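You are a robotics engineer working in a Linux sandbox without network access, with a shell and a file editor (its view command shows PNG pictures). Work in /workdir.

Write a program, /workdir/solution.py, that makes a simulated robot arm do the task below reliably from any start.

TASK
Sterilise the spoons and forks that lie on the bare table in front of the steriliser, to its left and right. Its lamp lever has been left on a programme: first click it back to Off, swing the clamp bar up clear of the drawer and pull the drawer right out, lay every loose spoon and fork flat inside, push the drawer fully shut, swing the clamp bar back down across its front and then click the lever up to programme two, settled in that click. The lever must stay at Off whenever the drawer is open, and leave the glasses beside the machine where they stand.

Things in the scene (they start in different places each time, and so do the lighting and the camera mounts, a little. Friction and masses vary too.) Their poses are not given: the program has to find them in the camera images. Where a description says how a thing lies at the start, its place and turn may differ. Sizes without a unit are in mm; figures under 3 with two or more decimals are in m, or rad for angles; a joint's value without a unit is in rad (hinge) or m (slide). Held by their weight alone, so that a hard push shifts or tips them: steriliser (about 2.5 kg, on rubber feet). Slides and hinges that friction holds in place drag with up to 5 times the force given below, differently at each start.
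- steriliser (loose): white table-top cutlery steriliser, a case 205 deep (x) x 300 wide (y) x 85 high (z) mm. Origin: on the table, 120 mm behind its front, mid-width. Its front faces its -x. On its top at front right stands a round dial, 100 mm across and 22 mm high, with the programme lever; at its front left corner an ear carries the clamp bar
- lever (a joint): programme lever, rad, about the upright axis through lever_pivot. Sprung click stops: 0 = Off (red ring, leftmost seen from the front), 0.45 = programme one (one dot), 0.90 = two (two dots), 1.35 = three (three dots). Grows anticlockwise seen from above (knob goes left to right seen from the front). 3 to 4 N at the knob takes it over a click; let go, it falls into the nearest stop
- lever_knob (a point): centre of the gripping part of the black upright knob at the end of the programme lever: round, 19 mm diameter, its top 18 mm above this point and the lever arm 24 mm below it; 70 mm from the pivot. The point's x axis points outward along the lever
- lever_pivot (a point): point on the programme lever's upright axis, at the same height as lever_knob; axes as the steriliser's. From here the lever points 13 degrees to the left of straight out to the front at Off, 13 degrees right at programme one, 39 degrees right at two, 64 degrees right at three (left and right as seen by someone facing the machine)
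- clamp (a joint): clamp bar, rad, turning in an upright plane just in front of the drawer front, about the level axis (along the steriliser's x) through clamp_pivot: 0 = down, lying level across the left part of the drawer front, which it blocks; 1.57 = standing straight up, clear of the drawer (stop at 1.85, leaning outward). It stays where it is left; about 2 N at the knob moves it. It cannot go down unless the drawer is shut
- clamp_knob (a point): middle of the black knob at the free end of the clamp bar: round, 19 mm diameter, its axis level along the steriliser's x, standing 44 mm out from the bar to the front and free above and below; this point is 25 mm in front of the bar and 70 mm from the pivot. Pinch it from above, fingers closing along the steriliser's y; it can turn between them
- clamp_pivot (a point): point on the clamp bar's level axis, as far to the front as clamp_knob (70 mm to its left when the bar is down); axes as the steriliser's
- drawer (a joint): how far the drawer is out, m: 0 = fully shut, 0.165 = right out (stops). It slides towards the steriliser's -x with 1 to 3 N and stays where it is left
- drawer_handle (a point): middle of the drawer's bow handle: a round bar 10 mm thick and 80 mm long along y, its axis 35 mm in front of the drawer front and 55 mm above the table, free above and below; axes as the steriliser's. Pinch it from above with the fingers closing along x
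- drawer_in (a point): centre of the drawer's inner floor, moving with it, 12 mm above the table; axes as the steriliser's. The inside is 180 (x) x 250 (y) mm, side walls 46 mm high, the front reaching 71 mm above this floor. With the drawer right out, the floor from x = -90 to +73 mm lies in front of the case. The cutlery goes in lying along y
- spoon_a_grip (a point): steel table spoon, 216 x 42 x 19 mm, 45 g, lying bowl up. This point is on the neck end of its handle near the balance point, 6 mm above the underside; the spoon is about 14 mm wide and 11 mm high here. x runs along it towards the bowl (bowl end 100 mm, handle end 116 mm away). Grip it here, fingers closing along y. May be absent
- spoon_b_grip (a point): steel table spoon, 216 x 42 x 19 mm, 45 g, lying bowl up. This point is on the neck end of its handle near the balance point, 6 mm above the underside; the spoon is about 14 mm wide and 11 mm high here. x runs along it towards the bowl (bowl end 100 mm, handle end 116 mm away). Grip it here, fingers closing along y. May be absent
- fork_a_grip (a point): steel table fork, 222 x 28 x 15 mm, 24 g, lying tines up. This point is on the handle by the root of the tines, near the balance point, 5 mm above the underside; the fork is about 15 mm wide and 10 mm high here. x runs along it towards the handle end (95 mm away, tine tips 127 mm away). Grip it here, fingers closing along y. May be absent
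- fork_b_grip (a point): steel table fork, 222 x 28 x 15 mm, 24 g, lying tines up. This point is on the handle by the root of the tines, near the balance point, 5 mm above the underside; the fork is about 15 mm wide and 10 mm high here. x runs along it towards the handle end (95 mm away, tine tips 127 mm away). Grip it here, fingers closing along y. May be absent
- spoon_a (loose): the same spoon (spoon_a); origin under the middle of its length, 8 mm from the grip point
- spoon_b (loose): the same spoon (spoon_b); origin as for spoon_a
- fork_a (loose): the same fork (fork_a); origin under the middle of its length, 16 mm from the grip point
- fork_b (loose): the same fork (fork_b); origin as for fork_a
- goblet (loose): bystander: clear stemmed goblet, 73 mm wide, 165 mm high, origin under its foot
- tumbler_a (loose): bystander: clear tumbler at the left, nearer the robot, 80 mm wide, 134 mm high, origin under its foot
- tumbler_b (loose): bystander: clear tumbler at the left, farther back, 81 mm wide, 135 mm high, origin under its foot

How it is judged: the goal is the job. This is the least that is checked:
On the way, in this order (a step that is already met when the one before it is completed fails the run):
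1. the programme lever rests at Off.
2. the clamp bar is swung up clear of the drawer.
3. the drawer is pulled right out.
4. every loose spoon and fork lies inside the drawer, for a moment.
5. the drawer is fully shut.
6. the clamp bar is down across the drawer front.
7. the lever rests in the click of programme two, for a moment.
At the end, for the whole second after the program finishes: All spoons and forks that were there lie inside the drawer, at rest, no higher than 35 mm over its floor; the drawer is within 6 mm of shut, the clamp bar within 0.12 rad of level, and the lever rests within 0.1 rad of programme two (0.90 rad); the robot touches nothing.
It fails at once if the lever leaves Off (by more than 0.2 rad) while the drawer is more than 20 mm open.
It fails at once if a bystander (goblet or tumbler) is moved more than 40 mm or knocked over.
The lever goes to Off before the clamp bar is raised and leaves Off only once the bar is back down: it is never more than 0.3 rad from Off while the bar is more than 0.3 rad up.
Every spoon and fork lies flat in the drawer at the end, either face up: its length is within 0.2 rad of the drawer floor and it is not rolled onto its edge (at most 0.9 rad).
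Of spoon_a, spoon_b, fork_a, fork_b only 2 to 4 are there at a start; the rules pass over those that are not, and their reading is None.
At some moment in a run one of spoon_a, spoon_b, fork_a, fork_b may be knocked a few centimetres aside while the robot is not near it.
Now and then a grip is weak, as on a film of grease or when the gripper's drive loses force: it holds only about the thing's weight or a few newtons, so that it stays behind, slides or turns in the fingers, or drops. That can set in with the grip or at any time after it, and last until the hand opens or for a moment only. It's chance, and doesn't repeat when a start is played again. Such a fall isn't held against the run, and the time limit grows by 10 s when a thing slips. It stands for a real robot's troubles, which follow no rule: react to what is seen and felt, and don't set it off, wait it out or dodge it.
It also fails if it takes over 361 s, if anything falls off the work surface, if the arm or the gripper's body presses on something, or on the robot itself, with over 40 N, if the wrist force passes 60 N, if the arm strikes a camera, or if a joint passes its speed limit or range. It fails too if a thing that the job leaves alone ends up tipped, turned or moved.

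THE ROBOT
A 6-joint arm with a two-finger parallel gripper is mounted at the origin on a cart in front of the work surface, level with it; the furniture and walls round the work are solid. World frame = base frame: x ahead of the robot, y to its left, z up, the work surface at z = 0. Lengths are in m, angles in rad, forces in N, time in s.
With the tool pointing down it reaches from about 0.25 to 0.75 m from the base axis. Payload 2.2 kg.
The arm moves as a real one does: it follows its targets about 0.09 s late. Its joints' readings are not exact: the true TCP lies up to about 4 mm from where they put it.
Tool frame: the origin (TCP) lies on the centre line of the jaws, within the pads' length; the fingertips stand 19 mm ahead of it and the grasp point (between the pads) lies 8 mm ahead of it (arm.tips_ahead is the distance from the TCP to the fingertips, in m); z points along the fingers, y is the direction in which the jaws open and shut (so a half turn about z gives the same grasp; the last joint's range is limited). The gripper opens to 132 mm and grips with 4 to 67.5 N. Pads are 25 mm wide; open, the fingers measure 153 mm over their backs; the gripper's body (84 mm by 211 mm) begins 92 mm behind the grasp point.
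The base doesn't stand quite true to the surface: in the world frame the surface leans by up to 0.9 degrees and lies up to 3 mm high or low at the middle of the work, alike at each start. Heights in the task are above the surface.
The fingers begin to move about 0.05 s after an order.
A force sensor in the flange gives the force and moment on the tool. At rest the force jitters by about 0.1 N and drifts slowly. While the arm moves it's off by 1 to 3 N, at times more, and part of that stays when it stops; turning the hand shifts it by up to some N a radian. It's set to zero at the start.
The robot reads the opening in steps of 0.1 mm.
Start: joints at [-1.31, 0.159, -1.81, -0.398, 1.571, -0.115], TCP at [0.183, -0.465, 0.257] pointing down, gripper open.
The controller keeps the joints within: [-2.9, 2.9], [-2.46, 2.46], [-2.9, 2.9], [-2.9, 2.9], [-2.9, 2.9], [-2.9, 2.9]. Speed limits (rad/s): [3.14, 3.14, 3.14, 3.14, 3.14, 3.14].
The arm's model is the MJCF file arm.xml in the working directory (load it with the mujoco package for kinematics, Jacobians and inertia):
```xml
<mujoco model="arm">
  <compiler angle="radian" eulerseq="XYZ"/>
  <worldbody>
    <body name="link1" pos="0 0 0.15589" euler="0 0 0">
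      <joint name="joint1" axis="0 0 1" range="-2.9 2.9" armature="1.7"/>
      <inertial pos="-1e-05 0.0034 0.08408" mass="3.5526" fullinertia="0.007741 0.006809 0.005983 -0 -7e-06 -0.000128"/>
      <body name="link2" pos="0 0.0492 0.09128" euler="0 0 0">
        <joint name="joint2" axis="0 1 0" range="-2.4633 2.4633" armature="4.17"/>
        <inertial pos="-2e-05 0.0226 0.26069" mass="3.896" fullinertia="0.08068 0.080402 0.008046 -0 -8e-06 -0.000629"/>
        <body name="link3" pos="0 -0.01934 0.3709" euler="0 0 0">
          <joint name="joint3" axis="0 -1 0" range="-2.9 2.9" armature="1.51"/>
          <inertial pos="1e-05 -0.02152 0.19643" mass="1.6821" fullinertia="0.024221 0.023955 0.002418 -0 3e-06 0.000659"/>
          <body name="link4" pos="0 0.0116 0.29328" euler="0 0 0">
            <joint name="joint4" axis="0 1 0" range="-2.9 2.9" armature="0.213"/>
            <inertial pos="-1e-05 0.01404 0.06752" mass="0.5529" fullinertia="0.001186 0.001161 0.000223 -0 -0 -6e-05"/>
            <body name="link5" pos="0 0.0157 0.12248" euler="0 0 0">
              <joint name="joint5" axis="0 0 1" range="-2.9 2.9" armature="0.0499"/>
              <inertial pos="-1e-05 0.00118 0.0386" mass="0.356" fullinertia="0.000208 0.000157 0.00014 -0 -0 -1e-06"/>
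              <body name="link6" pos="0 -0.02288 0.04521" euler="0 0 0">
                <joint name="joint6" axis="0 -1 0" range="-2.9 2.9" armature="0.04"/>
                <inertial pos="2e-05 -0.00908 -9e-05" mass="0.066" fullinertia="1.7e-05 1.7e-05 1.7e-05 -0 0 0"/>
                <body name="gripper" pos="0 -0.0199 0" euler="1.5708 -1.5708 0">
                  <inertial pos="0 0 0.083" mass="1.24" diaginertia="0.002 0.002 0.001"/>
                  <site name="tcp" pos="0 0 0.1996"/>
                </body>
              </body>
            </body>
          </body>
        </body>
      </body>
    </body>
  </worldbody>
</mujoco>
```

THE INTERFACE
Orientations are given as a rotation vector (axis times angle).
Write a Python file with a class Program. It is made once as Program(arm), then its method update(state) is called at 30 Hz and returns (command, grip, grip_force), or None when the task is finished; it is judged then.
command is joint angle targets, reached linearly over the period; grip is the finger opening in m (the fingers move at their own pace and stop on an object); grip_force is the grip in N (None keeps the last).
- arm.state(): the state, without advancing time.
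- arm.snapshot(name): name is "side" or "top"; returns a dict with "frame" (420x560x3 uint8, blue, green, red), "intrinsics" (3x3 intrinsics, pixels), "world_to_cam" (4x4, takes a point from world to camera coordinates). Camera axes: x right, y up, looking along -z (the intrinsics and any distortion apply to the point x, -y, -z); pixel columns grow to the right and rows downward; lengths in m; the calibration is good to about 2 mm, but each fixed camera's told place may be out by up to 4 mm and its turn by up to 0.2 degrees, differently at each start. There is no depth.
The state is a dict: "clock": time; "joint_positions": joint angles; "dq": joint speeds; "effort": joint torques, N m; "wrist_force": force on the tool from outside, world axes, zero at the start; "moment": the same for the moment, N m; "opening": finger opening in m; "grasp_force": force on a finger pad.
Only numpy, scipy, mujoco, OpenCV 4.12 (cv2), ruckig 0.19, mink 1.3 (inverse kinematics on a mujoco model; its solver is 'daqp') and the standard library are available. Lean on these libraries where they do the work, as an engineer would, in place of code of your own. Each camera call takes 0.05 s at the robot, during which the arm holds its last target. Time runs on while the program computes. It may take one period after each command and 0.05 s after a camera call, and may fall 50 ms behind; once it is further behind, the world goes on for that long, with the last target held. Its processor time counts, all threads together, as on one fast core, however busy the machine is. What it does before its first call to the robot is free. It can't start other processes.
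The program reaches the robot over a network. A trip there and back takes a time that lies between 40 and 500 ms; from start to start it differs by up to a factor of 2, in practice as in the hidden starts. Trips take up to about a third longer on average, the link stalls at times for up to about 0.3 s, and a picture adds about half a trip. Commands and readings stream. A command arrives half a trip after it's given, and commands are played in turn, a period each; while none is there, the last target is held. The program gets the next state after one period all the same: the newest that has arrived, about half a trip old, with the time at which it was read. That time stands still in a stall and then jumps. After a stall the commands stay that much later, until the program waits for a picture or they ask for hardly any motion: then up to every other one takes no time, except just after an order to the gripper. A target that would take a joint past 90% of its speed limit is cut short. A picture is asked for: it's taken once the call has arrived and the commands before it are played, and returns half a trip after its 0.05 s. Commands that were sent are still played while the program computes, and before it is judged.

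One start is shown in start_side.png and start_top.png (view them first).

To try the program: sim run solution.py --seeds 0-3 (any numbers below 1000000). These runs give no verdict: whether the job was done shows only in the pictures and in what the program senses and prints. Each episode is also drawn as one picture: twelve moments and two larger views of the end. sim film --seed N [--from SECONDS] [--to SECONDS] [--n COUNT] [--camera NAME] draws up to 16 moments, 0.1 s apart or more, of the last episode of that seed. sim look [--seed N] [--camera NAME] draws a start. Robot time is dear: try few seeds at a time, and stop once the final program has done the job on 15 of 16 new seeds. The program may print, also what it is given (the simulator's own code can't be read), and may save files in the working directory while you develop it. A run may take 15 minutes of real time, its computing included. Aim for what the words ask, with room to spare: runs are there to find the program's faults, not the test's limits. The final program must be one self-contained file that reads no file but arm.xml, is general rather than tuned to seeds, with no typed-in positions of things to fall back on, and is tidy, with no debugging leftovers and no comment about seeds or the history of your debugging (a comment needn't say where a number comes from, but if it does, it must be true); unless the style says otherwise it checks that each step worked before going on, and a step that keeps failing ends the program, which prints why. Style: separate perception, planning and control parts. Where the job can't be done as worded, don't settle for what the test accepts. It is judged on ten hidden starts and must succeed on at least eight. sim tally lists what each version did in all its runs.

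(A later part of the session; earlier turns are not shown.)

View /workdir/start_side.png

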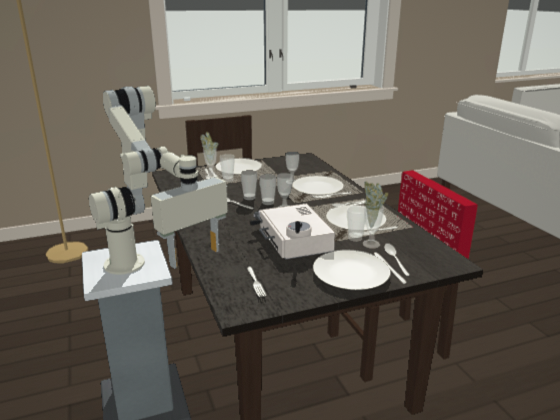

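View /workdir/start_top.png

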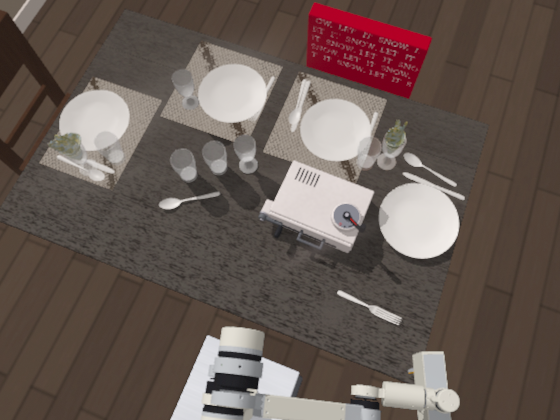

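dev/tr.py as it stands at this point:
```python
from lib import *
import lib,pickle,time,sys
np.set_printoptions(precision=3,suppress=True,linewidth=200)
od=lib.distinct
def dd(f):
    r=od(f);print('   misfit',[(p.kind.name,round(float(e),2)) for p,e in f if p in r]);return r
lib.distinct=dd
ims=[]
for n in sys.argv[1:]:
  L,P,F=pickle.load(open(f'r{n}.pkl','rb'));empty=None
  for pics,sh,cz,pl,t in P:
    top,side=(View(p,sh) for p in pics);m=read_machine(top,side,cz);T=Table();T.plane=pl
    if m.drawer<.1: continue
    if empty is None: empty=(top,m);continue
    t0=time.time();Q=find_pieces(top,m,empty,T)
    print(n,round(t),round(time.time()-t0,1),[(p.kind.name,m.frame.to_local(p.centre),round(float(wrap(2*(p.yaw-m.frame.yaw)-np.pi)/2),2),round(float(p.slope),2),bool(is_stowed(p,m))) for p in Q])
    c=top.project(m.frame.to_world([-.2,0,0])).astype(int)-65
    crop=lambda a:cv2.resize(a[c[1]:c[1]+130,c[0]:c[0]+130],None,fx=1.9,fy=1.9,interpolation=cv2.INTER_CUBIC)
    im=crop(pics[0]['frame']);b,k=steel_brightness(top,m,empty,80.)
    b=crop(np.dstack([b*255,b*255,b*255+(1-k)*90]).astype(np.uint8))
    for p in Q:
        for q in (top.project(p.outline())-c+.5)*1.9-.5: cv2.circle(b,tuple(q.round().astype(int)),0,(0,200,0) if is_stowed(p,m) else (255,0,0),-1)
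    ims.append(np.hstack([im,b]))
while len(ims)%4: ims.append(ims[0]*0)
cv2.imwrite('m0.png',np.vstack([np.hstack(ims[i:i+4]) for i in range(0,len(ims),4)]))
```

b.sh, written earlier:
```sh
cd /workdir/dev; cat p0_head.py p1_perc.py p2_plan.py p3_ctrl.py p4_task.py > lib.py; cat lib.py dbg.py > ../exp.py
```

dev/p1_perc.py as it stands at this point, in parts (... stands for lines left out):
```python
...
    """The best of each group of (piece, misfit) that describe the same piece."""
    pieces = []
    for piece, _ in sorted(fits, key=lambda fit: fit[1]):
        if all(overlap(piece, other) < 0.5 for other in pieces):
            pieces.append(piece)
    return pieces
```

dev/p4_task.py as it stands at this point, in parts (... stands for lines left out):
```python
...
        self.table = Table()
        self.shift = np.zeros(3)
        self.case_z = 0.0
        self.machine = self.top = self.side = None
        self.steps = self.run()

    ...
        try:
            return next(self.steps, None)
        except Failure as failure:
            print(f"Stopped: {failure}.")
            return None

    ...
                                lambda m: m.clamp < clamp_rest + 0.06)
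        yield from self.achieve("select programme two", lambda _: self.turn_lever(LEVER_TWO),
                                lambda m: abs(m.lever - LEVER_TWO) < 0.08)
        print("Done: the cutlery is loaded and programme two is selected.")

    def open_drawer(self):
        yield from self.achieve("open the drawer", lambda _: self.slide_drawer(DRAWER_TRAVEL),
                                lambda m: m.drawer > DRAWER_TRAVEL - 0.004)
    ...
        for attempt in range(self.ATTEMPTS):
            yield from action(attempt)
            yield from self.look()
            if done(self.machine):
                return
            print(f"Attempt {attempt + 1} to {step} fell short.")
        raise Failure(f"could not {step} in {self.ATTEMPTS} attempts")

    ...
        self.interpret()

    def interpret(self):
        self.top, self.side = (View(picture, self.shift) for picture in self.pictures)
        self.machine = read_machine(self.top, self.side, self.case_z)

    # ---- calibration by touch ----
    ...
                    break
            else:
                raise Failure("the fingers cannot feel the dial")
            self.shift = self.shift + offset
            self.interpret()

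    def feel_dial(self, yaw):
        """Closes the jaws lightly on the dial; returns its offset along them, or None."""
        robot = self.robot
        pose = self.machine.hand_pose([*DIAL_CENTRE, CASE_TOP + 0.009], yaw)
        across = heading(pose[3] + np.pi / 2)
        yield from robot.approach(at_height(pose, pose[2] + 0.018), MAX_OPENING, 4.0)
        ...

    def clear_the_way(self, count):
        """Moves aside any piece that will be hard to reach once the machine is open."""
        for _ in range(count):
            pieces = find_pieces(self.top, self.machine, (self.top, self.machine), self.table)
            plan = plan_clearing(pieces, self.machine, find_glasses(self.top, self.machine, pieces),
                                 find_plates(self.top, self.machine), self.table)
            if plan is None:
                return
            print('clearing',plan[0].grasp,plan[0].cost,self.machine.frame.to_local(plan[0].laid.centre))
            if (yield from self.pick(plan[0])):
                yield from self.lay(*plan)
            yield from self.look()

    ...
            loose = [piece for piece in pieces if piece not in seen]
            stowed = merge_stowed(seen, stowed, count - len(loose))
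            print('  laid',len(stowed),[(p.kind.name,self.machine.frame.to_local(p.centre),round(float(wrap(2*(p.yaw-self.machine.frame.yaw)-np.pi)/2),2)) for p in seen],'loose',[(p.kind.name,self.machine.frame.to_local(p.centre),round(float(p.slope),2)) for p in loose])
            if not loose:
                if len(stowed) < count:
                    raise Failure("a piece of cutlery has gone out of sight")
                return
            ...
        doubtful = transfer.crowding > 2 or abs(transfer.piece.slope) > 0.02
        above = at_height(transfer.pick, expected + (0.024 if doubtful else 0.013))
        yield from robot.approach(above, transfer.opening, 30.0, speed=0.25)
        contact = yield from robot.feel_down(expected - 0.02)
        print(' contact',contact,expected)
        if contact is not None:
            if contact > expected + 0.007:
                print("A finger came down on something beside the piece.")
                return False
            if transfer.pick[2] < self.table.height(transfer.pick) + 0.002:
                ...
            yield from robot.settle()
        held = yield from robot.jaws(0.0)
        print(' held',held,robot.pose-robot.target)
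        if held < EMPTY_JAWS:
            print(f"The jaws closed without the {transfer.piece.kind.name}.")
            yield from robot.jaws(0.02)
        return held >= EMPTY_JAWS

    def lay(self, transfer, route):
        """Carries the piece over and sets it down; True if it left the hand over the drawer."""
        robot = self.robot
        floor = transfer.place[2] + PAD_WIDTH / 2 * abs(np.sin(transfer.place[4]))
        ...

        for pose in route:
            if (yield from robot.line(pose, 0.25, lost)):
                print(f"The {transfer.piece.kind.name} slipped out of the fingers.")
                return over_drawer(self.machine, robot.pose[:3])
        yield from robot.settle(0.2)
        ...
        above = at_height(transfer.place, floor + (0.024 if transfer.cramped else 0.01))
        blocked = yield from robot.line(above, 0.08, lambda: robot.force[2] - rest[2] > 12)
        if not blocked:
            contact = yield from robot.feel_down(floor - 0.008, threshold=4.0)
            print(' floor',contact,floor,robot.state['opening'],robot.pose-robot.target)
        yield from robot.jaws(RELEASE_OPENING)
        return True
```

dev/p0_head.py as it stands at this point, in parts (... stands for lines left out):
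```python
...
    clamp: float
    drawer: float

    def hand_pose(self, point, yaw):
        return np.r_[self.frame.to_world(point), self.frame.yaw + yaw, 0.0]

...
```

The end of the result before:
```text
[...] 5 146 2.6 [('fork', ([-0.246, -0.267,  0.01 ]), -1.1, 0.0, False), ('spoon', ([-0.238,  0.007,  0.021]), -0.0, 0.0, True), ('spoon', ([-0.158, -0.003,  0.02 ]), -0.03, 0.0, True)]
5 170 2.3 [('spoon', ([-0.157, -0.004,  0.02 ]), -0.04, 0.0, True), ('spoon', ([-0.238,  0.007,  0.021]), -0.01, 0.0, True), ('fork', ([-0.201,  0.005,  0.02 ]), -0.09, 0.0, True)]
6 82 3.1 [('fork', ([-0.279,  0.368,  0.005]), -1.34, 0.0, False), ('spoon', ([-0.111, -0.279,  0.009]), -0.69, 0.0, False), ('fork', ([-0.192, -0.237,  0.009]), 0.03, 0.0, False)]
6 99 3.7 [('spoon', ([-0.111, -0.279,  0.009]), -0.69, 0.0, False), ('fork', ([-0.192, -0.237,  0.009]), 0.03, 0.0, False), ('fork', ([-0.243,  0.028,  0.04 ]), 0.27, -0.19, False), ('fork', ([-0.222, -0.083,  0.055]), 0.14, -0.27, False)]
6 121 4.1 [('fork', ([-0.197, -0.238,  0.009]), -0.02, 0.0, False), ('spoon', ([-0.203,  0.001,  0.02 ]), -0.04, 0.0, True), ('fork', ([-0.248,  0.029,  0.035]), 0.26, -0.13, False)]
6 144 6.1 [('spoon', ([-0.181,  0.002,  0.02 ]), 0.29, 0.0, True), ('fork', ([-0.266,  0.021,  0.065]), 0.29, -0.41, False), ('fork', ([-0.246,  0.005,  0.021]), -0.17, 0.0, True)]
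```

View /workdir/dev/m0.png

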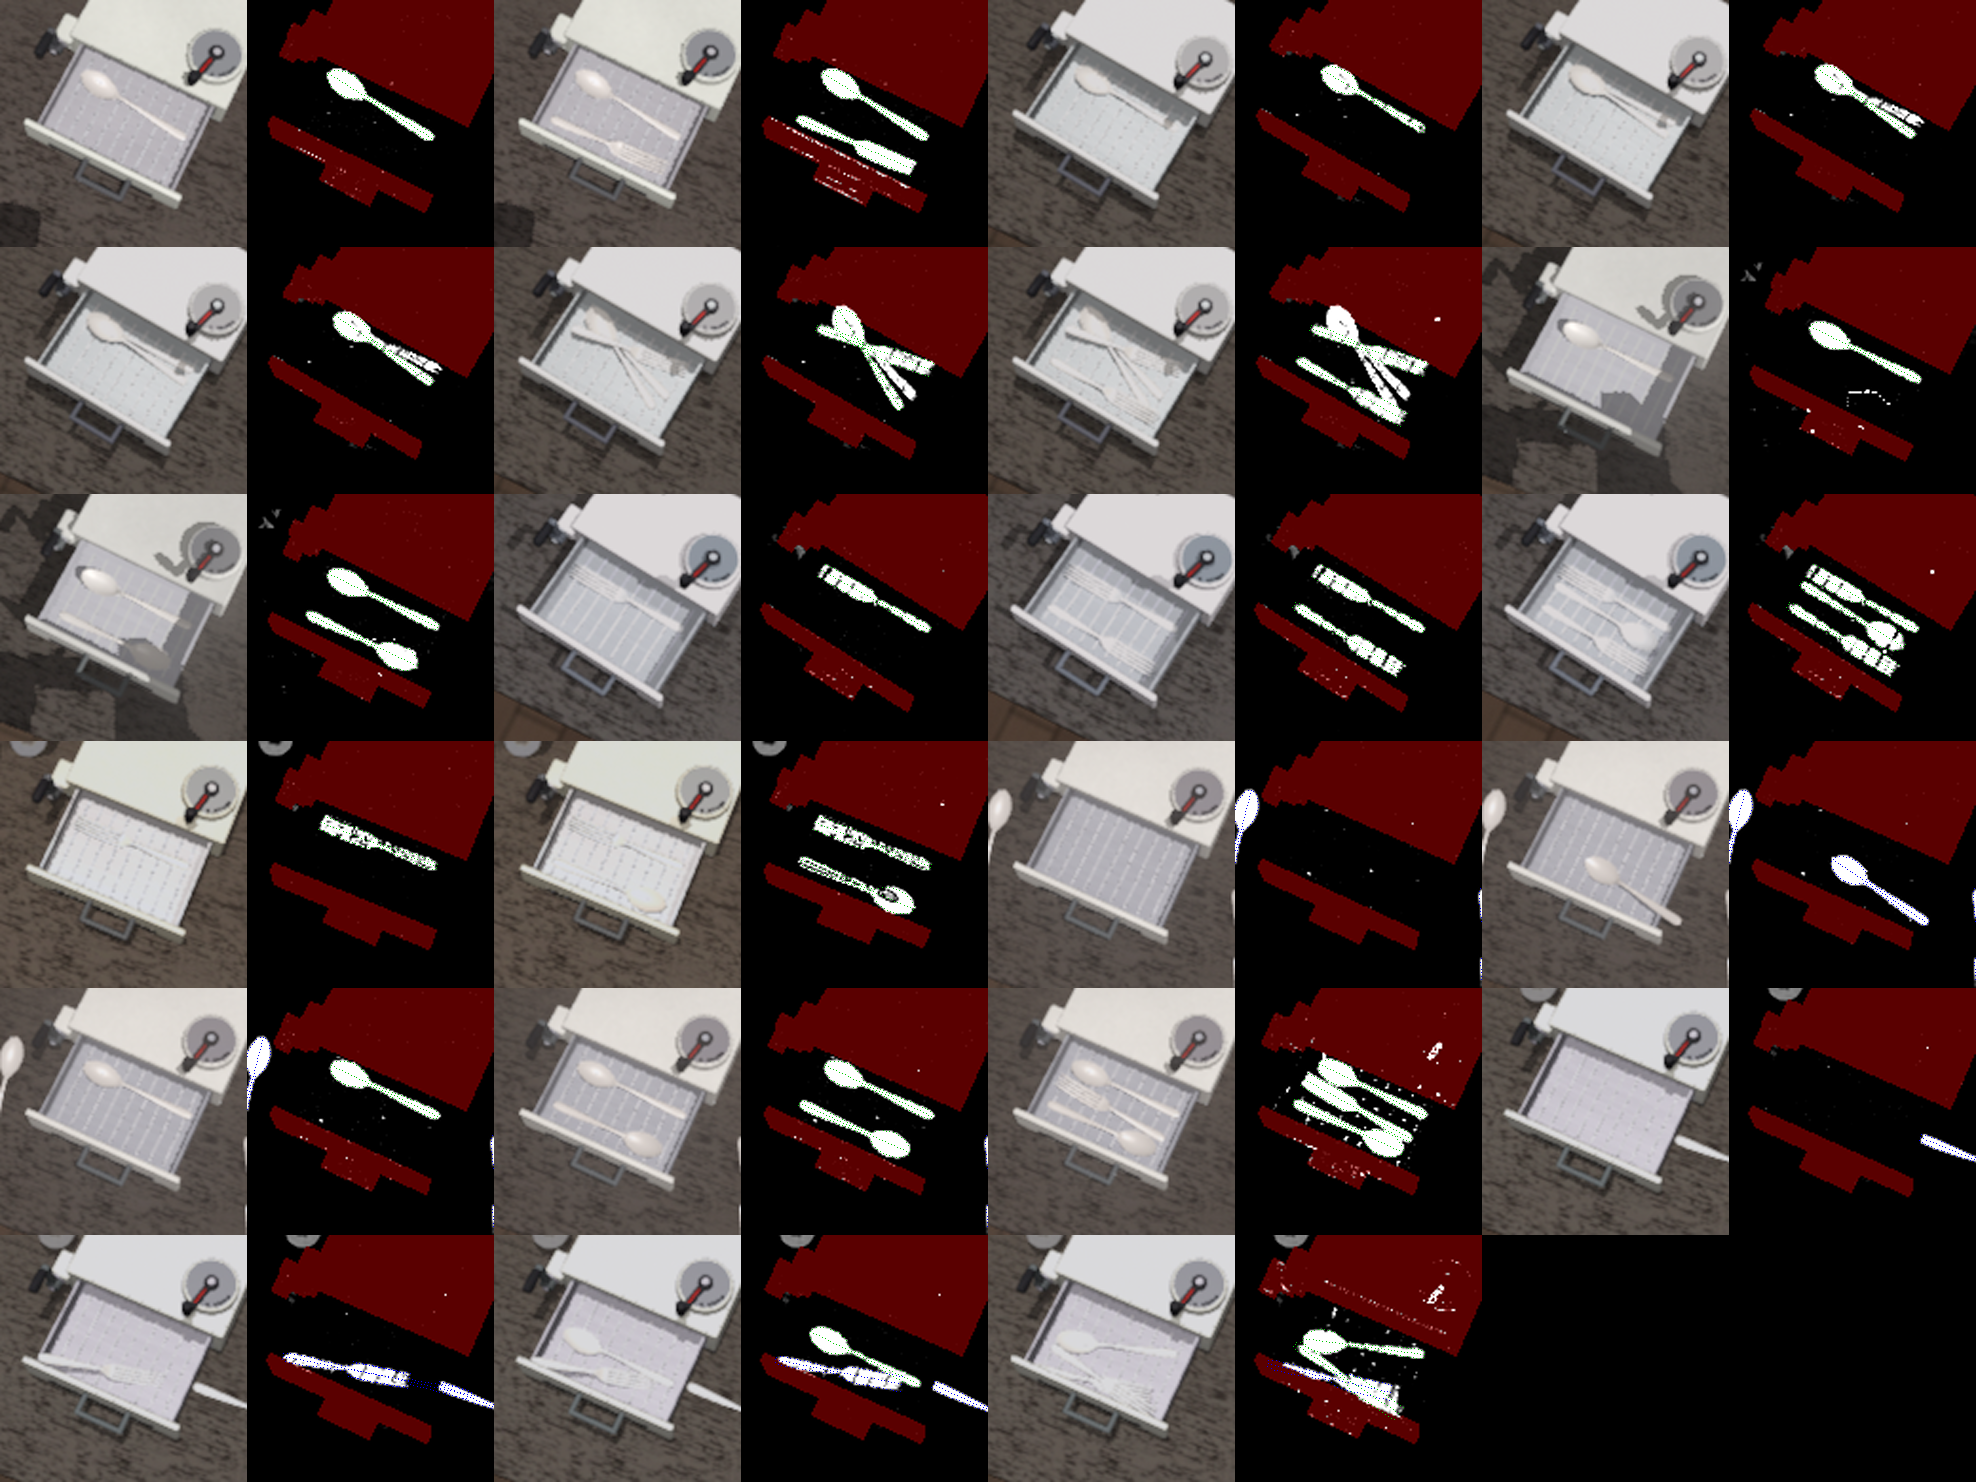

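```bash
cd /workdir/dev; python - <<'E'
import pickle,numpy as np
np.set_printoptions(precision=1,suppress=True,linewidth=200)
for f in pickle.load(open('r5.pkl','rb'))[2][::6]:
    if 158<f[0]<168.5: print(round(f[0],1),f[1],round(f[2]*1e3,1),f[4][:3]*1e3)
s=open('p1_perc.py').read()
s=s.replace("if all(overlap(piece, other) < 0.5 for other in pieces):","if sum(overlap(piece, other) for other in pieces) < 0.5:")
open('p1_perc.py','w').write(s)
s=open('p4_task.py').read()
s=s.replace('''            self.shift = self.shift + offset
            self.interpret()
''','''            self.shift = self.shift + offset
            self.interpret()
        felt = self.machine.frame.to_world([*DIAL_CENTRE, 0.0])
        yield from self.look()                       # feeling may have nudged the case
        self.shift = self.shift + felt - self.machine.frame.to_world([*DIAL_CENTRE, 0.0])
        self.interpret()
''')
s=s.replace("self.machine = self.top = self.side = None","self.pictures = self.top = self.machine = None\n        self.missed = False                        # the last pinch closed on nothing")
s=s.replace('''        self.top, self.side = (View(picture, self.shift) for picture in self.pictures)
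        self.machine = read_machine(self.top, self.side, self.case_z)''','''        self.top, side = (View(picture, self.shift) for picture in self.pictures)
        self.machine = read_machine(self.top, side, self.case_z)''')
s=s.replace("feel_down(expected - 0.02)","feel_down(expected - (0.06 if self.missed else 0.02))")
s=s.replace('''        if held < EMPTY_JAWS:
''','''        self.missed = held < EMPTY_JAWS
        if self.missed:
''').replace("        return held >= EMPTY_JAWS","        return not self.missed")
s=s.replace("        for _ in range(count):\n","        for _ in range(count + 1):\n")
s=s.replace('''            if done(self.machine):
                return
            print(f"Attempt {attempt + 1} to {step} fell short.")''','''            worked = done(self.machine)
            self.report(f"{step}: {'done' if worked else 'fell short'} ({self.machine})")
            if worked:
                return''')
s=s.replace('''    def open_drawer(self):''','''    def report(self, message):
        print(f"{self.robot.state['clock']:5.1f} s  {message}")

    def open_drawer(self):''')
s=s.replace('print(f"Stopped: {failure}.")','self.report(f"stopped: {failure}")').replace('        print("Done: the cutlery is loaded and programme two is selected.")\n','        self.report("finished")\n')
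s=s.replace('print("A finger came down on something beside the piece.")','self.report("a finger came down on something beside the piece")').replace('print(f"The jaws closed without the {transfer.piece.kind.name}.")','self.report(f"the jaws closed without the {transfer.piece.kind.name}")').replace('print(f"The {transfer.piece.kind.name} slipped out of the fingers.")','self.report(f"the {transfer.piece.kind.name} slipped out of the fingers")')
s=s.replace('''            if not loose:
''','''            self.report(f"of {count} pieces {len(seen)} are seen in the drawer, {len(loose)} loose")
            if not loose:
''')
s=s.replace('''            if (yield from self.pick(plan[0])):
                yield from self.lay(*plan)''','''            transfer, route = plan
            self.report(f"moving a {transfer.piece.kind.name} clear of the bar and the drawer")
            if (yield from self.pick(transfer)):
                yield from self.lay(transfer, route)''')
s=s.replace("            contact = yield from robot.feel_down(floor - 0.008, threshold=4.0)\n            print(' floor',contact,floor,","            yield from robot.feel_down(floor - 0.008, threshold=4.0)\n            print(' floor',floor,")
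s=s.replace('"""Carries the piece over and sets it down; True if it left the hand over the drawer."""','"""Carries the piece over and sets it down; False if it fell short of the drawer."""')
open('p4_task.py','w').write(s)
s=open('p0_head.py').read()
s=s.replace('''    def hand_pose''','''    def __str__(self):
        x, y, _ = self.frame.origin
        return (f"lever {self.lever:.2f}, clamp {self.clamp:.2f}, drawer {self.drawer:.3f}, "
                f"case at {x:.3f} {y:.3f} turned {self.frame.yaw:.3f}")

    def hand_pose''')
open('p0_head.py','w').write(s)
E
echo "grep -v -e \"self.log.append\" -e \"^ *print('\" -e '^ *print(transfer' lib.py > ../solution.py" >> b.sh; sh b.sh; python tr.py 6 | grep -v misfit | sed 's/array//g'; awk 'length>100{print FILENAME": "FNR}' ../solution.py; cat ../solution.py | sed -n '215,700p'
```

```text
158.1 [2.4 1.5 0.5] 10.8 [ 439.4 -203.2    4.7]
158.3 [ 2.5  1.5 -0.7] 10.8 [ 439.4 -203.2   39.3]
158.5 [ 4.2  2.1 -0.8] 10.8 [ 439.4 -203.2   87.3]
158.7 [2.2 2.5 0.6] 10.8 [ 439.4 -203.2  109.6]
158.9 [2.3 1.4 0.6] 10.8 [ 439.6 -201.4  110. ]
159.1 [ 2.3  1.2 -0.5] 10.8 [ 441.8 -183.6  110. ]
159.3 [ 2.5 -1.2  1.1] 10.8 [ 444.8 -158.6  110. ]
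159.5 [2.6 2.  1.9] 10.8 [ 447.8 -133.7  110. ]
159.7 [0.1 0.8 1.4] 10.8 [ 450.8 -108.7  110. ]
159.9 [-1.5  0.4 -0.8] 10.8 [453.8 -83.8 110. ]
160.1 [-1.  -0.7 -0.8] 10.8 [456.8 -58.8 110. ]
160.3 [ 0.9 -1.4  0.4] 10.8 [459.8 -33.9 110. ]
160.5 [ 1.1 -3.  -0. ] 10.8 [462.8  -9.  110. ]
160.7 [ 0.2 -3.5 -0.7] 10.3 [465.9  16.  110. ]
160.9 [ 1.2 -3.3 -1.4] 10.3 [468.8  40.8 110. ]
161.1 [ 3.8 -4.3 -1. ] 10.3 [470.6  55.7 110. ]
161.3 [ 3.9 -2.9  0.4] 10.3 [472.1  56.3 110. ]
161.5 [ 2.9 -1.5  0. ] 10.3 [493.6  54.5 110. ]
161.7 [ 3.  -2.5 -0. ] 10.3 [503.6  53.7 110. ]
161.9 [ 5.  -2.6  0. ] 10.3 [503.6  53.7 110. ]
162.1 [ 3.9 -3.2 -0.1] 10.3 [503.6  53.7 109.9]
162.3 [ 3.9 -3.1  0.3] 10.3 [503.6  53.7 102.6]
162.5 [ 3.9 -2.5  1.7] 10.3 [503.6  53.7  87. ]
162.7 [ 4.5 -3.6  0.6] 10.3 [503.6  53.7  71.2]
162.9 [ 4.9 -2.2  1.1] 10.3 [503.6  53.7  55.3]
163.1 [ 4.6 -2.1 -0.7] 10.3 [503.6  53.7  39.5]
163.3 [ 3.6 -2.3  0.9] 10.3 [503.6  53.7  24.5]
163.5 [ 4.1 -3.2 -0.3] 10.3 [503.6  53.7  19.2]
163.7 [ 3.4 -2.2  0.7] 10.3 [503.6  53.7  19.1]
163.9 [ 3.  -2.2  1.1] 10.3 [503.6  53.7  19.1]
164.1 [ 3.4 -2.5  0.7] 10.3 [503.6  53.7  18.6]
164.2 [ 3.  -2.   0.9] 10.3 [503.6  53.7  17.8]
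164.5 [ 3.6 -2.9  1.1] 10.3 [503.6  53.7  17.7]
164.7 [ 4.  -2.6  0.9] 10.3 [503.6  53.7  17. ]
164.9 [ 4.  -2.3  0.9] 10.3 [503.6  53.7  16.1]
165.1 [ 4.5 -2.6  1.4] 10.3 [503.6  53.7  15.1]
165.3 [ 4.5 -2.6  0.7] 10.3 [503.6  53.7  14.1]
165.5 [ 3.9 -2.6  0.4] 10.3 [503.6  53.7  13.1]
165.7 [ 4.3 -2.5  0.6] 10.3 [503.6  53.7  12.1]
165.9 [ 4.8 -2.4  0.8] 10.3 [503.6  53.7  11.1]
166.1 [ 4.4 -2.3  0.8] 10.3 [503.6  53.7  10.2]
166.3 [ 4.1 -2.   2.4] 10.3 [503.6  53.7   9.4]
166.5 [ 3.1 -2.5  6.5] 10.3 [503.6  53.7  10.2]
166.7 [ 2.7 -2.3  6.7] 10.3 [503.6  53.7  14.4]
166.9 [ 4.2 -2.7  0.3] 17.8 [503.6  53.7  14.4]
167.1 [ 3.6 -2.3  0.4] 21.9 [503.6  53.7  14.4]
167.3 [ 3.5 -2.6  0.3] 22.0 [503.6  53.7  17.7]
167.5 [ 3.7 -2.  -1. ] 22.0 [503.6  53.7  51.9]
167.7 [ 4.7 -3.4 -1.7] 22.0 [503.6  53.7 100.6]
167.9 [ 4.9 -2.9 -0.3] 22.0 [503.6  53.7 149.4]
168.1 [ 5.3 -2.9 -0.1] 22.0 [503.6  53.7 188.6]
168.3 [ 4.8 -3.5  1.5] 22.0 [503.6  53.5 195. ]
6 82 3.1 [('fork', ([-0.279,  0.368,  0.005]), -1.34, 0.0, False), ('spoon', ([-0.111, -0.279,  0.009]), -0.69, 0.0, False), ('fork', ([-0.192, -0.237,  0.009]), 0.03, 0.0, False)]
6 99 3.0 [('spoon', ([-0.111, -0.279,  0.009]), -0.69, 0.0, False), ('fork', ([-0.192, -0.237,  0.009]), 0.03, 0.0, False), ('fork', ([-0.243,  0.028,  0.04 ]), 0.27, -0.19, False)]
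6 121 3.4 [('fork', ([-0.197, -0.238,  0.009]), -0.02, 0.0, False), ('spoon', ([-0.203,  0.001,  0.02 ]), -0.04, 0.0, True), ('fork', ([-0.248,  0.029,  0.035]), 0.26, -0.13, False)]
6 144 5.4 [('spoon', ([-0.181,  0.002,  0.02 ]), 0.29, 0.0, True), ('fork', ([-0.266,  0.021,  0.065]), 0.29, -0.41, False), ('fork', ([-0.246,  0.005,  0.021]), -0.17, 0.0, True)]
../solution.py: 1173
        self.eye = shift - self.rotation.T @ snapshot["world_to_cam"][:3, 3]

    def project(self, points):
        cam = (points - self.eye) @ self.rotation.T
        return self.centre + self.focal * cam[..., :2] / cam[..., 2:]

    def sample(self, points, image=None):
        pixels = self.project(points)
        image = self.grey if image is None else image
        return map_coordinates(image, [pixels[..., 1], pixels[..., 0]], order=1, mode="nearest")


def grid(xs, ys, z):
    x, y = np.meshgrid(xs, ys, indexing="ij")
    return np.stack([x, y, np.full_like(x, z)], axis=-1)


def peaks(score, count, radius):
    """Indices of the highest points of a score map, at least `radius` cells apart."""
    score = score.copy()
    for _ in range(count):
        i, j = np.unravel_index(score.argmax(), score.shape)
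        yield i, j
        cv2.circle(score, (int(j), int(i)), radius, -1e9, -1)


def best_match(image, templates):
    """For each place of a template's centre: the best correlation, and with which template."""
    padded = np.pad(image, templates[0].shape[0] // 2, mode="edge").astype(np.float32)
    scores = np.array([cv2.matchTemplate(padded, t.astype(np.float32), cv2.TM_CCORR)
                       for t in templates])
    return scores.max(axis=0), scores.argmax(axis=0)


def find_case(view, table_z):
    """The steriliser's frame: the bright rectangle within reach whose edges fit its top."""
    step = 0.006
    plane = grid(np.arange(0.4, 0.95, step), np.arange(-0.4, 0.4, step), table_z + CASE_TOP)
    span = step * np.arange(-34, 35)
    yaws, templates = np.arange(-0.5, 0.51, 0.05), []
    for yaw in yaws:
        local = Frame(np.zeros(3), yaw).to_local(grid(span, span, 0.0))
        x, y = local[..., 0], abs(local[..., 1])
        dial = np.linalg.norm(local[..., :2] - DIAL_CENTRE, axis=-1) < 0.04
        top = (x > CASE_FRONT) & (x < CASE_BACK) & (y < CASE_HALF_WIDTH)
        around = (x > -0.08) & (x < CASE_BACK + 0.02) & (y < CASE_HALF_WIDTH + 0.025) & ~top
        top &= ~dial
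        templates.append(top / top.sum() - 0.7 * around / around.sum() - 0.3 * dial / dial.sum())
    score, which = best_match(view.sample(plane, view.colour.min(axis=2)), templates)
    for i, j in peaks(score, 4, 5):
        frame, support = fit_case(view, Frame(plane[i, j] - [0, 0, CASE_TOP], yaws[which[i, j]]))
        if support > 0.7:
            return frame
    raise Failure("the steriliser is not in sight")


def edge_offsets(view, points, normals, reach):
    """Where, along each normal, the picture falls most steeply from bright to dark."""
    offsets = np.arange(-reach, reach, 0.00025)
    profiles = view.sample(points[:, None] + normals[:, None] * offsets[:, None])
    return offsets[gaussian_filter1d(profiles, 6, axis=1, order=1, mode="nearest").argmin(axis=1)]


def fit_case(view, frame):
    """Refines the frame on the back and side edges of the top; also the share that fit."""
    edges = ([(CASE_BACK, y, 1, 0) for y in np.linspace(-0.14, 0.14, 30)]
             + [(x, CASE_HALF_WIDTH, 0, 1) for x in np.linspace(-0.06, 0.075, 20)]
             + [(x, -CASE_HALF_WIDTH, 0, -1) for x in np.linspace(-0.02, 0.075, 14)])
    x, y, nx, ny = np.array(edges).T
    points = np.c_[x, y, np.full_like(x, CASE_TOP)]
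    normals = np.c_[nx, ny, np.zeros_like(x)]
    jacobian = np.c_[nx, ny, ny * x - nx * y]
    for reach in (0.018, 0.008, 0.006):
        found = edge_offsets(view, frame.to_world(points), normals @ frame.rotation.T, reach)
        fit = least_squares(lambda d: jacobian @ d - found, np.zeros(3), loss="cauchy",
                            f_scale=reach / 8)
        frame = Frame(frame.to_world([fit.x[0], fit.x[1], 0.0]), frame.yaw + fit.x[2])
    return frame, np.mean(abs(fit.fun) < 0.0015)


def align_side_view(view, frame):
    """Shifts the side picture's centre so that the case's edges lie where they should."""
    edges = ([((CASE_BACK, y, CASE_TOP), (1, 0, 0), (0, 1, 0)) for y in np.linspace(-.14, 0, 14)]
             + [((x, CASE_HALF_WIDTH, CASE_TOP), (0, 0, 1), (1, 0, 0))
                for x in np.linspace(-0.07, 0.04, 14)]
             + [((x, -CASE_HALF_WIDTH, CASE_TOP), (0, 0, -1), (1, 0, 0))
                for x in np.linspace(0.02, 0.075, 14)]
             + [((CASE_BACK, -CASE_HALF_WIDTH, z), (1, 0, 0), (0, 0, 1))
                for z in np.linspace(0.02, 0.07, 10)])
    points, normals, tangents = np.array(edges).transpose(1, 0, 2) @ frame.rotation.T
    points = points + frame.origin
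    for reach in (0.018, 0.01, 0.008):
        seen = points + normals * edge_offsets(view, points, normals, reach)[:, None]
        along = view.project(points + 0.01 * tangents) - view.project(points)
        across = along[:, ::-1] * [1, -1] / np.linalg.norm(along, axis=1)[:, None]
        error = np.sum((view.project(seen) - view.project(points)) * across, axis=1)
        view.centre = view.centre + least_squares(
            lambda d: across @ d - error, np.zeros(2), loss="cauchy", f_scale=0.4).x


def read_lever(view, frame):
    """Lever angle, from the red stripe on its arm."""
    redness = view.colour[..., 2] - view.colour[..., :2].mean(axis=2)
    angles = np.arange(-0.3, 1.7, 0.01)
    pivot = np.r_[DIAL_CENTRE, LEVER_STRIPE_Z]
    radii = np.linspace(0.018, 0.042, 10)[:, None]
    rays = np.array([pivot - radii * heading(a - LEVER_STRAIGHT) for a in angles])
    score = view.sample(frame.to_world(rays), redness).mean(axis=1)
    weight = np.clip(score - (0.7 * score.max() + 0.3 * np.median(score)), 0, None)
    if score.max() - np.median(score) < 15:
        raise Failure("the lever is not in sight")
    return float(weight @ angles / weight.sum())


def read_clamp(views, frame):
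    """Clamp angle: where its black knob is darkest in both pictures."""
    angles = np.arange(-0.2, 2.0, 0.01)
    patch = grid(np.linspace(-0.014, 0.016, 8), [0.0], 0.0).reshape(-1, 3)
    patch = np.vstack([patch + d for d in ([0, 0, 0], [0, .005, 0], [0, -.005, 0],
                                           [0, 0, .005], [0, 0, -.005])])
    knobs = frame.to_world(np.array([clamp_knob(a) + patch for a in angles]))
    brightness = sum(np.log(view.sample(knobs) + 10).mean(axis=1) for view in views)
    return float(angles[gaussian_filter1d(brightness, 3).argmin()])


def case_brightness(view, frame):
    spots = grid([-0.08, -0.04, 0.0], [0.0, 0.05, 0.1], CASE_TOP)
    return np.median(view.sample(frame.to_world(spots)))


def read_drawer(view, frame):
    """How far the drawer is out: the foremost bright strip is the top of its front."""
    travel = np.arange(-0.02, DRAWER_TRAVEL + 0.03, 0.0005)
    strip = grid(DRAWER_FACE - travel, np.linspace(-0.135, 0.075, 30), DRAWER_FRONT_TOP)
    profile = np.median(view.sample(frame.to_world(strip)), axis=1)
    bright = np.flatnonzero(profile > 0.8 * case_brightness(view, frame))
    if len(bright) == 0:
        raise Failure("the drawer is not in sight")
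    fall = gaussian_filter1d(profile, 2, order=1)
    near = np.arange(max(bright[-1] - 8, 0), min(bright[-1] + 8, len(travel)))
    return float(travel[near[fall[near].argmin()]])


def read_machine(top, side, table_z):
    frame = find_case(top, table_z)
    align_side_view(side, frame)
    return Machine(frame, read_lever(top, frame), read_clamp((top, side), frame),
                   read_drawer(top, frame))


def find_glasses(view, machine, pieces):
    """Places of the glasses: each foot is a grey disc, brighter than what lies round it."""
    step = 0.003
    plane = grid(np.arange(0.25, 0.92, step), np.arange(-0.4, 0.7, step),
                 machine.frame.origin[2] + 0.008)
    white = ((view.grey > 0.88 * case_brightness(view, machine.frame))
             | box_mask(view, machine.frame, machine_boxes(machine))).astype(np.uint8)
    for piece in pieces:
        hull = cv2.convexHull(np.round(view.project(piece.outline())).astype(np.int32))
        cv2.fillConvexPoly(white, hull, 1)
    white = cv2.dilate(white, np.ones((3, 3), np.uint8)) > 0
    image = view.sample(plane, np.where(white, np.percentile(view.sample(plane), 30), view.grey))
    span = step * np.arange(-14, 15)
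    x, y = np.meshgrid(span, span, indexing="ij")
    radius, sector = np.hypot(x, y), np.floor(np.arctan2(y, x) / (np.pi / 6)) % 12
    contrasts = []
    for k in range(12):
        inner = (sector == k) & (radius > 0.018) & (radius < 0.027)
        outer = (sector == k) & (radius > 0.033) & (radius < 0.042)
        kernel = inner / inner.sum() - outer / outer.sum()
        contrasts.append(cv2.filter2D(image, -1, kernel.astype(np.float32)))
    score = np.sort(contrasts, axis=0)[3:7].mean(axis=0)
    return [plane[i, j] - [0, 0, 0.008] for i, j in peaks(score, 14, 20) if score[i, j] > 14]


def find_plates(view, machine):
    """Points on the rims of broad white things on the table."""
    plane = grid(np.arange(0.3, 0.9, 0.006), np.arange(-0.6, 0.7, 0.006), 0.025)
    white = ((view.grey > 0.8 * case_brightness(view, machine.frame))
             & ~box_mask(view, machine.frame, machine_boxes(machine)))
    broad = cv2.morphologyEx(view.sample(plane, white.astype(np.uint8)), cv2.MORPH_OPEN,
                             cv2.getStructuringElement(cv2.MORPH_ELLIPSE, (17, 17)))
    return plane[broad > cv2.erode(broad, np.ones((3, 3), np.uint8))]


def box_mask(view, frame, boxes):
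    """The pixels that these boxes cover."""
    mask = np.zeros(view.grey.shape, np.uint8)
    for low, high in boxes:
        corners = np.array(list(product(*zip(low - 0.002, high + 0.002))))
        hull = cv2.convexHull(view.project(frame.to_world(corners)).astype(np.float32))
        cv2.fillConvexPoly(mask, np.round(hull).astype(np.int32), 1)
    return mask > 0


def silhouette_samples(kind):
    """Points on and beside a piece, and how bright each should be, from 0 to 1."""
    x, y = np.meshgrid(np.arange(-0.120, 0.1201, 0.003), np.arange(-0.03, 0.0301, 0.002))
    depth = kind.depth_inside(x, y)
    near = depth > -0.008
    return x[near], y[near], np.clip(0.5 + depth[near] / 0.006, 0, 1)


SILHOUETTES = {kind: silhouette_samples(kind) for kind in KINDS}


def piece_templates(step):
    span = step * np.arange(-round(0.12 / step), round(0.12 / step) + 1)
    labels, templates = list(product(KINDS, np.arange(0, 2 * np.pi, np.pi / 30))), []
    for kind, yaw in labels:
        local = Frame(np.zeros(3), yaw).to_local(grid(span, span, 0.0))
        depth = kind.depth_inside(local[..., 0], local[..., 1])
        on, beside = (depth > 0) / kind.width(local[..., 0]), (depth < -0.003) & (depth > -0.012)
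        templates.append(on / on.sum() - 0.6 * beside / beside.sum())
    return labels, templates


PIECE_STEP = 0.004
PIECE_LABELS, PIECE_TEMPLATES = piece_templates(PIECE_STEP)


def fit_piece(view, brightness, known, guess):
    """Slides and turns a piece to fit a brightness picture; also returns the misfit."""
    x, y, expected = SILHOUETTES[guess.kind]

    def moved(d):
        return Piece(guess.kind, guess.centre + [d[0], d[1], 0.0], guess.yaw + 10 * d[2],
                     guess.slope)

    def residuals(d):
        points = moved(d).points(x, y)
        seen = view.sample(points, known)
        return seen * (view.sample(points, brightness) - expected) + 0.25 * (1 - seen)

    fit = least_squares(residuals, np.zeros(3), loss="soft_l1", f_scale=0.3, x_scale=0.003,
                        jac=lambda d: np.transpose([(residuals(d + h) - residuals(d - h)) / 0.002
                                                    for h in 0.001 * np.eye(3)]), max_nfev=15)
    return moved(fit.x), np.mean(abs(fit.fun))


def steel_brightness(view, machine, empty, ground):
    """A picture that is 0 on the background and 1 on steel, and where that can be told.

    On the table steel is brighter, in shadow too. In the drawer it may differ only in tint,
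    which shows against `empty`: a (view, machine) from before the loading.
    """
    def drawer_corners(state):
        corners = np.array([[0, -0.1, 0.04], [0, 0.1, 0.04], [-0.3, 0, 0.04]])
        return view.project(state.frame.to_world(corners - [state.drawer, 0, 0])).astype(np.float32)

    before = empty[0].colour
    now, then = drawer_corners(machine), drawer_corners(empty[1])
    if abs(now - then).max() > 0.3:
        before = cv2.warpAffine(before, cv2.getAffineTransform(then, now), view.grey.shape[::-1])
    white, boxes = case_brightness(view, machine.frame), machine_boxes(machine)
    difference, plain = view.colour - before, before.mean(axis=2)
    screened = box_mask(view, machine.frame, boxes[boxes[:, 1, 2] > DRAWER_WALL_TOP])
    washed_out = ~screened & (cv2.medianBlur(plain.astype(np.uint8), 7) > 0.97 * white)
    tint = np.linalg.norm(difference - difference.mean(axis=2, keepdims=True), axis=2)
    level = np.where(washed_out[..., None], abs(difference), difference).max(axis=2)
    texture = cv2.morphologyEx(plain, cv2.MORPH_GRADIENT, np.ones((3, 3), np.uint8))
    change = np.maximum((tint - 1.2 - 0.02 * texture) / 3, (level - 2 - 0.3 * texture) / 5)
    bare = cv2.morphologyEx(cv2.medianBlur(view.grey.astype(np.uint8), 5), cv2.MORPH_OPEN,
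                            cv2.getStructuringElement(cv2.MORPH_ELLIPSE, (15, 15)))
    shade = np.clip(1.12 * bare / ground, 0.6, 1.0)
    contrast = (view.grey / shade - ground) / (white - ground)
    brightness = np.where(box_mask(view, machine.frame, boxes), change, (contrast - 0.15) / 0.5)
    return np.clip(brightness, 0, 1), (~screened | (brightness > 0.5)).astype(np.float32)


def rest_on_support(view, machine, level):
    """The lowest pose with the look of this level piece that passes through nothing.

    That tells a piece on the table from one in the drawer or one leaning on its wall.
    """
    half = level.kind.half_length
    stations = np.arange(-half + 0.006, half - 0.005, 0.003)
    lifts = np.array(list(product(np.arange(0, 0.125, 0.004), repeat=2)))
    lift = lifts @ np.array([half - stations, half + stations]) / (2 * half)
    rays = level.points(stations) - view.eye
    spines = level.points(stations) + lift[..., None] * rays / rays[:, 2:]
    xy = machine.frame.to_local(spines)[..., :2]
    free = np.ones(len(lifts), bool)
    for low, high in machine_boxes(machine):
        if low[2] == 0:
            over = ((xy > low[:2]) & (xy < high[:2])).all(axis=-1)
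            free &= ~(over & (lift < high[2] - 0.001)).any(axis=1)
    spine = spines[np.where(free, lift[:, abs(stations - level.kind.grip).argmin()], 1).argmin()]
    run = spine[-1] - spine[0]
    return Piece(level.kind, spine[abs(stations).argmin()], np.arctan2(run[1], run[0]),
                 np.arctan2(run[2], np.hypot(*run[:2])))


def find_pieces(view, machine, empty, table):
    """The spoons and forks that lie within reach and not behind the steriliser."""
    plane = grid(np.arange(0.15, 0.85, PIECE_STEP), np.arange(-0.7, 0.7, PIECE_STEP), 0.0)
    plane[..., 2] = table.height(plane) + PIECE_MID_HEIGHT
    radius = np.linalg.norm(plane[..., :2], axis=-1)
    region = (radius > 0.24) & (radius < 0.8) & (machine.frame.to_local(plane)[..., 0] < CASE_BACK)
    ground = np.percentile(view.sample(plane[region]), 55)
    brightness, known = steel_brightness(view, machine, empty, ground)
    broad = cv2.morphologyEx(brightness, cv2.MORPH_OPEN, np.ones((17, 17), np.uint8))
    score, which = best_match(view.sample(plane, brightness - broad), PIECE_TEMPLATES)
    fits = []
    for i, j in peaks(score * region, 16, 5):
        if score[i, j] < 0.35:
            break
        kind, yaw = PIECE_LABELS[which[i, j]]
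        guess = Piece(kind, plane[i, j], yaw)
        if any(overlap(guess, piece) > 0.5 and misfit < 0.15 for piece, misfit in fits):
            continue
        fits += [fit_piece(view, brightness, known, Piece(kind, plane[i, j], yaw + turn))
                 for kind in KINDS for turn in (0, np.pi)]
    return [fit_piece(view, brightness, known, rest_on_support(view, machine, piece))[0]
            for piece in distinct([fit for fit in fits if fit[1] < 0.24])]


def over_drawer(machine, points):
    x, y, _ = machine.frame.to_local(points).T
    return bool(np.all((abs(y) < DRAWER_HALF_WIDTH + 0.002) & (x < CASE_FRONT + 0.02)
                       & (x > DRAWER_FACE - machine.drawer + 0.008)))


def is_stowed(piece, machine):
    """Whether a piece lies flat on the drawer's floor."""
    ends = piece.points(np.array([-1, 1]) * (piece.kind.half_length - 0.004))
    return over_drawer(machine, ends) and machine.frame.to_local(ends)[:, 2].max() < 0.035


def overlap(piece, other):
    """The share of a piece's length that lies on the other, seen from above."""
    spine = piece.points(np.linspace(-0.1, 0.1, 21))[:, :2]
    return np.mean(cdist(spine, other.outline()[:, :2]).min(axis=1) < 0.005)


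def distinct(fits):
    """The best of each group of (piece, misfit) that describe the same piece."""
    pieces = []
    for piece, _ in sorted(fits, key=lambda fit: fit[1]):
        if sum(overlap(piece, other) for other in pieces) < 0.5:
            pieces.append(piece)
    return pieces


def merge_stowed(seen, remembered, most):
    """The pieces seen in the drawer, made up with those put there that others now hide."""
    missing = max(min(len(remembered), most) - len(seen), 0)
    unseen = sorted(remembered, key=lambda piece: max((overlap(piece, s) for s in seen), default=0))
    return seen + unseen[:missing]


# ======================================================================================
# Planning
# ======================================================================================

TRAVEL_Z = 0.195                     # fingertips pass over everything at this height
WRIST_RANGE = 2.6                    # of the hand's yaw about the bearing of the arm
PICK_OPENINGS = (0.036, 0.026)
RELEASE_OPENING = 0.022
SLOT_RANGE = (-0.253, -0.156)        # x at which pieces are laid in the open drawer


def at_height(pose, z):
    return np.r_[pose[:2], z, pose[3:]]


def straight(start, goal):
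    start, goal = np.array(start), np.array(goal)
    return lambda s: start + s * (goal - start)


def sweep(start, goal):
    """A path that curves round the robot's base."""
    ends = [np.r_[np.hypot(*p[:2]), np.arctan2(p[1], p[0]), p[2:]] for p in (start, goal)]

    def path(s):
        radius, bearing, *rest = ends[0] + s * (ends[1] - ends[0])
        return np.r_[radius * heading(bearing)[:2], rest]
    return path


def within_reach(pose):
    """The pose with its yaw in the wrist's range, or None if the arm cannot take it."""
    bearing = np.arctan2(pose[1], pose[0])
    twist = wrap(pose[3] - bearing)
    wrist = pose[:3] - 0.22 * hand_rotation(pose)[:, 2]
    if abs(twist) > WRIST_RANGE or not 0.27 < np.hypot(*wrist[:2]) < 0.74:
        return None
    return np.r_[pose[:3], bearing + twist, pose[4]]


def machine_points(frame, boxes):
    """Points that cover the tops of these boxes, the drawer's floor excepted."""
    clouds = []
    for low, high in boxes[boxes[:, 1, 2] > DRAWER_FLOOR]:
        xs, ys = (np.linspace(a, b, int((b - a) / 0.012) + 2) for a, b in zip(low[:2], high[:2]))
        clouds.append(grid(xs, ys, high[2]).reshape(-1, 3))
    return frame.to_world(np.vstack(clouds))


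def obstacle_points(machine, glasses, plates):
    """Points on the top of the steriliser, the sides of the glasses and the plates' rims."""
    clouds = [machine_points(machine.frame, machine_boxes(machine)), plates]
    ring = GLASS_RADIUS * np.array([heading(a) for a in np.arange(0, 2 * np.pi, np.pi / 12)])
    clouds += [glass + ring + [0, 0, z] for glass in glasses
               for z in np.linspace(0.02, GLASS_HEIGHT, 8)]
    return np.vstack(clouds)


def box_distance(points, low, high):
    excess = np.maximum(low - points, points - high)
    outside = np.linalg.norm(np.maximum(excess, 0), axis=1)
    return np.min(outside + np.minimum(excess.max(axis=1), 0), initial=1.0)


def hand_clearance(pose, opening, points):
    """Least distance from the fingers, the body and its camera bracket to the points."""
    points = points[abs(points[:, :2] - pose[:2]).max(axis=1) < 0.2]
    local = (points - pose[:3]) @ hand_rotation(pose)
    local[:, 1] = abs(local[:, 1])
    boxes = (((-PAD_WIDTH / 2, -1, -0.3), (PAD_WIDTH / 2, opening / 2 + FINGER_THICKNESS, 0)),
             ((-BODY_HALF_SIZE[0], -1, -0.3), (*BODY_HALF_SIZE, -BODY_START)),
             ((-BRACKET_REACH, -1, -0.3), (0, BRACKET_HALF_WIDTH, -BODY_START)))
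    return min(box_distance(local, np.array(low), np.array(high)) for low, high in boxes)


def descent_clearance(pose, opening, points):
    return min(hand_clearance(at_height(pose, pose[2] + lift), opening, points)
               for lift in ((0.0, 0.04, 0.08) if pose[4] else (0.0,)))


def shortfall(clearance, wanted):
    """Cost of having less room than wanted; steep once there is hardly any."""
    return max(0.0, 1 - clearance / wanted) * 6 + max(0.0, 0.004 - clearance) * 4000


@dataclass
class Grasp:
    """How the hand takes a piece.

    `offset` is from the balance point towards the head and `turn` is 0 or half a turn. With a
    `skew` the hand comes down askew and the closing jaws swing the piece into line.
    """
    offset: float
    turn: float
    lean: float
    skew: float

    @property
    def awkwardness(self):
        return (70 * abs(self.offset) + 9 * abs(self.lean) + 7 * abs(self.skew)
                + 10 * abs(self.lean * self.skew))

    def pose(self, piece, skew=0.0):
        """The hand with its fingertips level with the piece's underside."""
        tips = piece.points(piece.kind.grip + self.offset) - [0, 0, PIECE_MID_HEIGHT]
        return within_reach(np.r_[tips, piece.yaw + self.turn + skew,
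                                  self.lean - piece.slope * np.cos(self.turn)])

    def held(self, piece):
        """The piece as it lies once the jaws have closed."""
        along = piece.kind.grip + self.offset
        swung = Piece(piece.kind, piece.points(along), piece.yaw + self.skew, piece.slope)
        return Piece(piece.kind, swung.points(-along), swung.yaw, piece.slope)


GRASPS = sorted((Grasp(*values) for values in product(
    (0, -0.012, 0.012, -0.025, -0.04, -0.055, -0.07), (0.0, np.pi), (0.0, -0.2, 0.2, -0.4, 0.4),
    (0.0, -0.2, 0.2, -0.4, 0.4))), key=lambda grasp: grasp.awkwardness)


@dataclass
class Transfer:
    piece: Piece
    grasp: Grasp
    opening: float
    pick: np.ndarray
    place: np.ndarray
    laid: Piece
    crowding: float                  # by other pieces, at the pick
    cramped: bool                    # the fingers may land on another piece at the place
    cost: float


def outlines(pieces):
    return np.vstack([np.empty((0, 3))] + [piece.outline() for piece in pieces])
```

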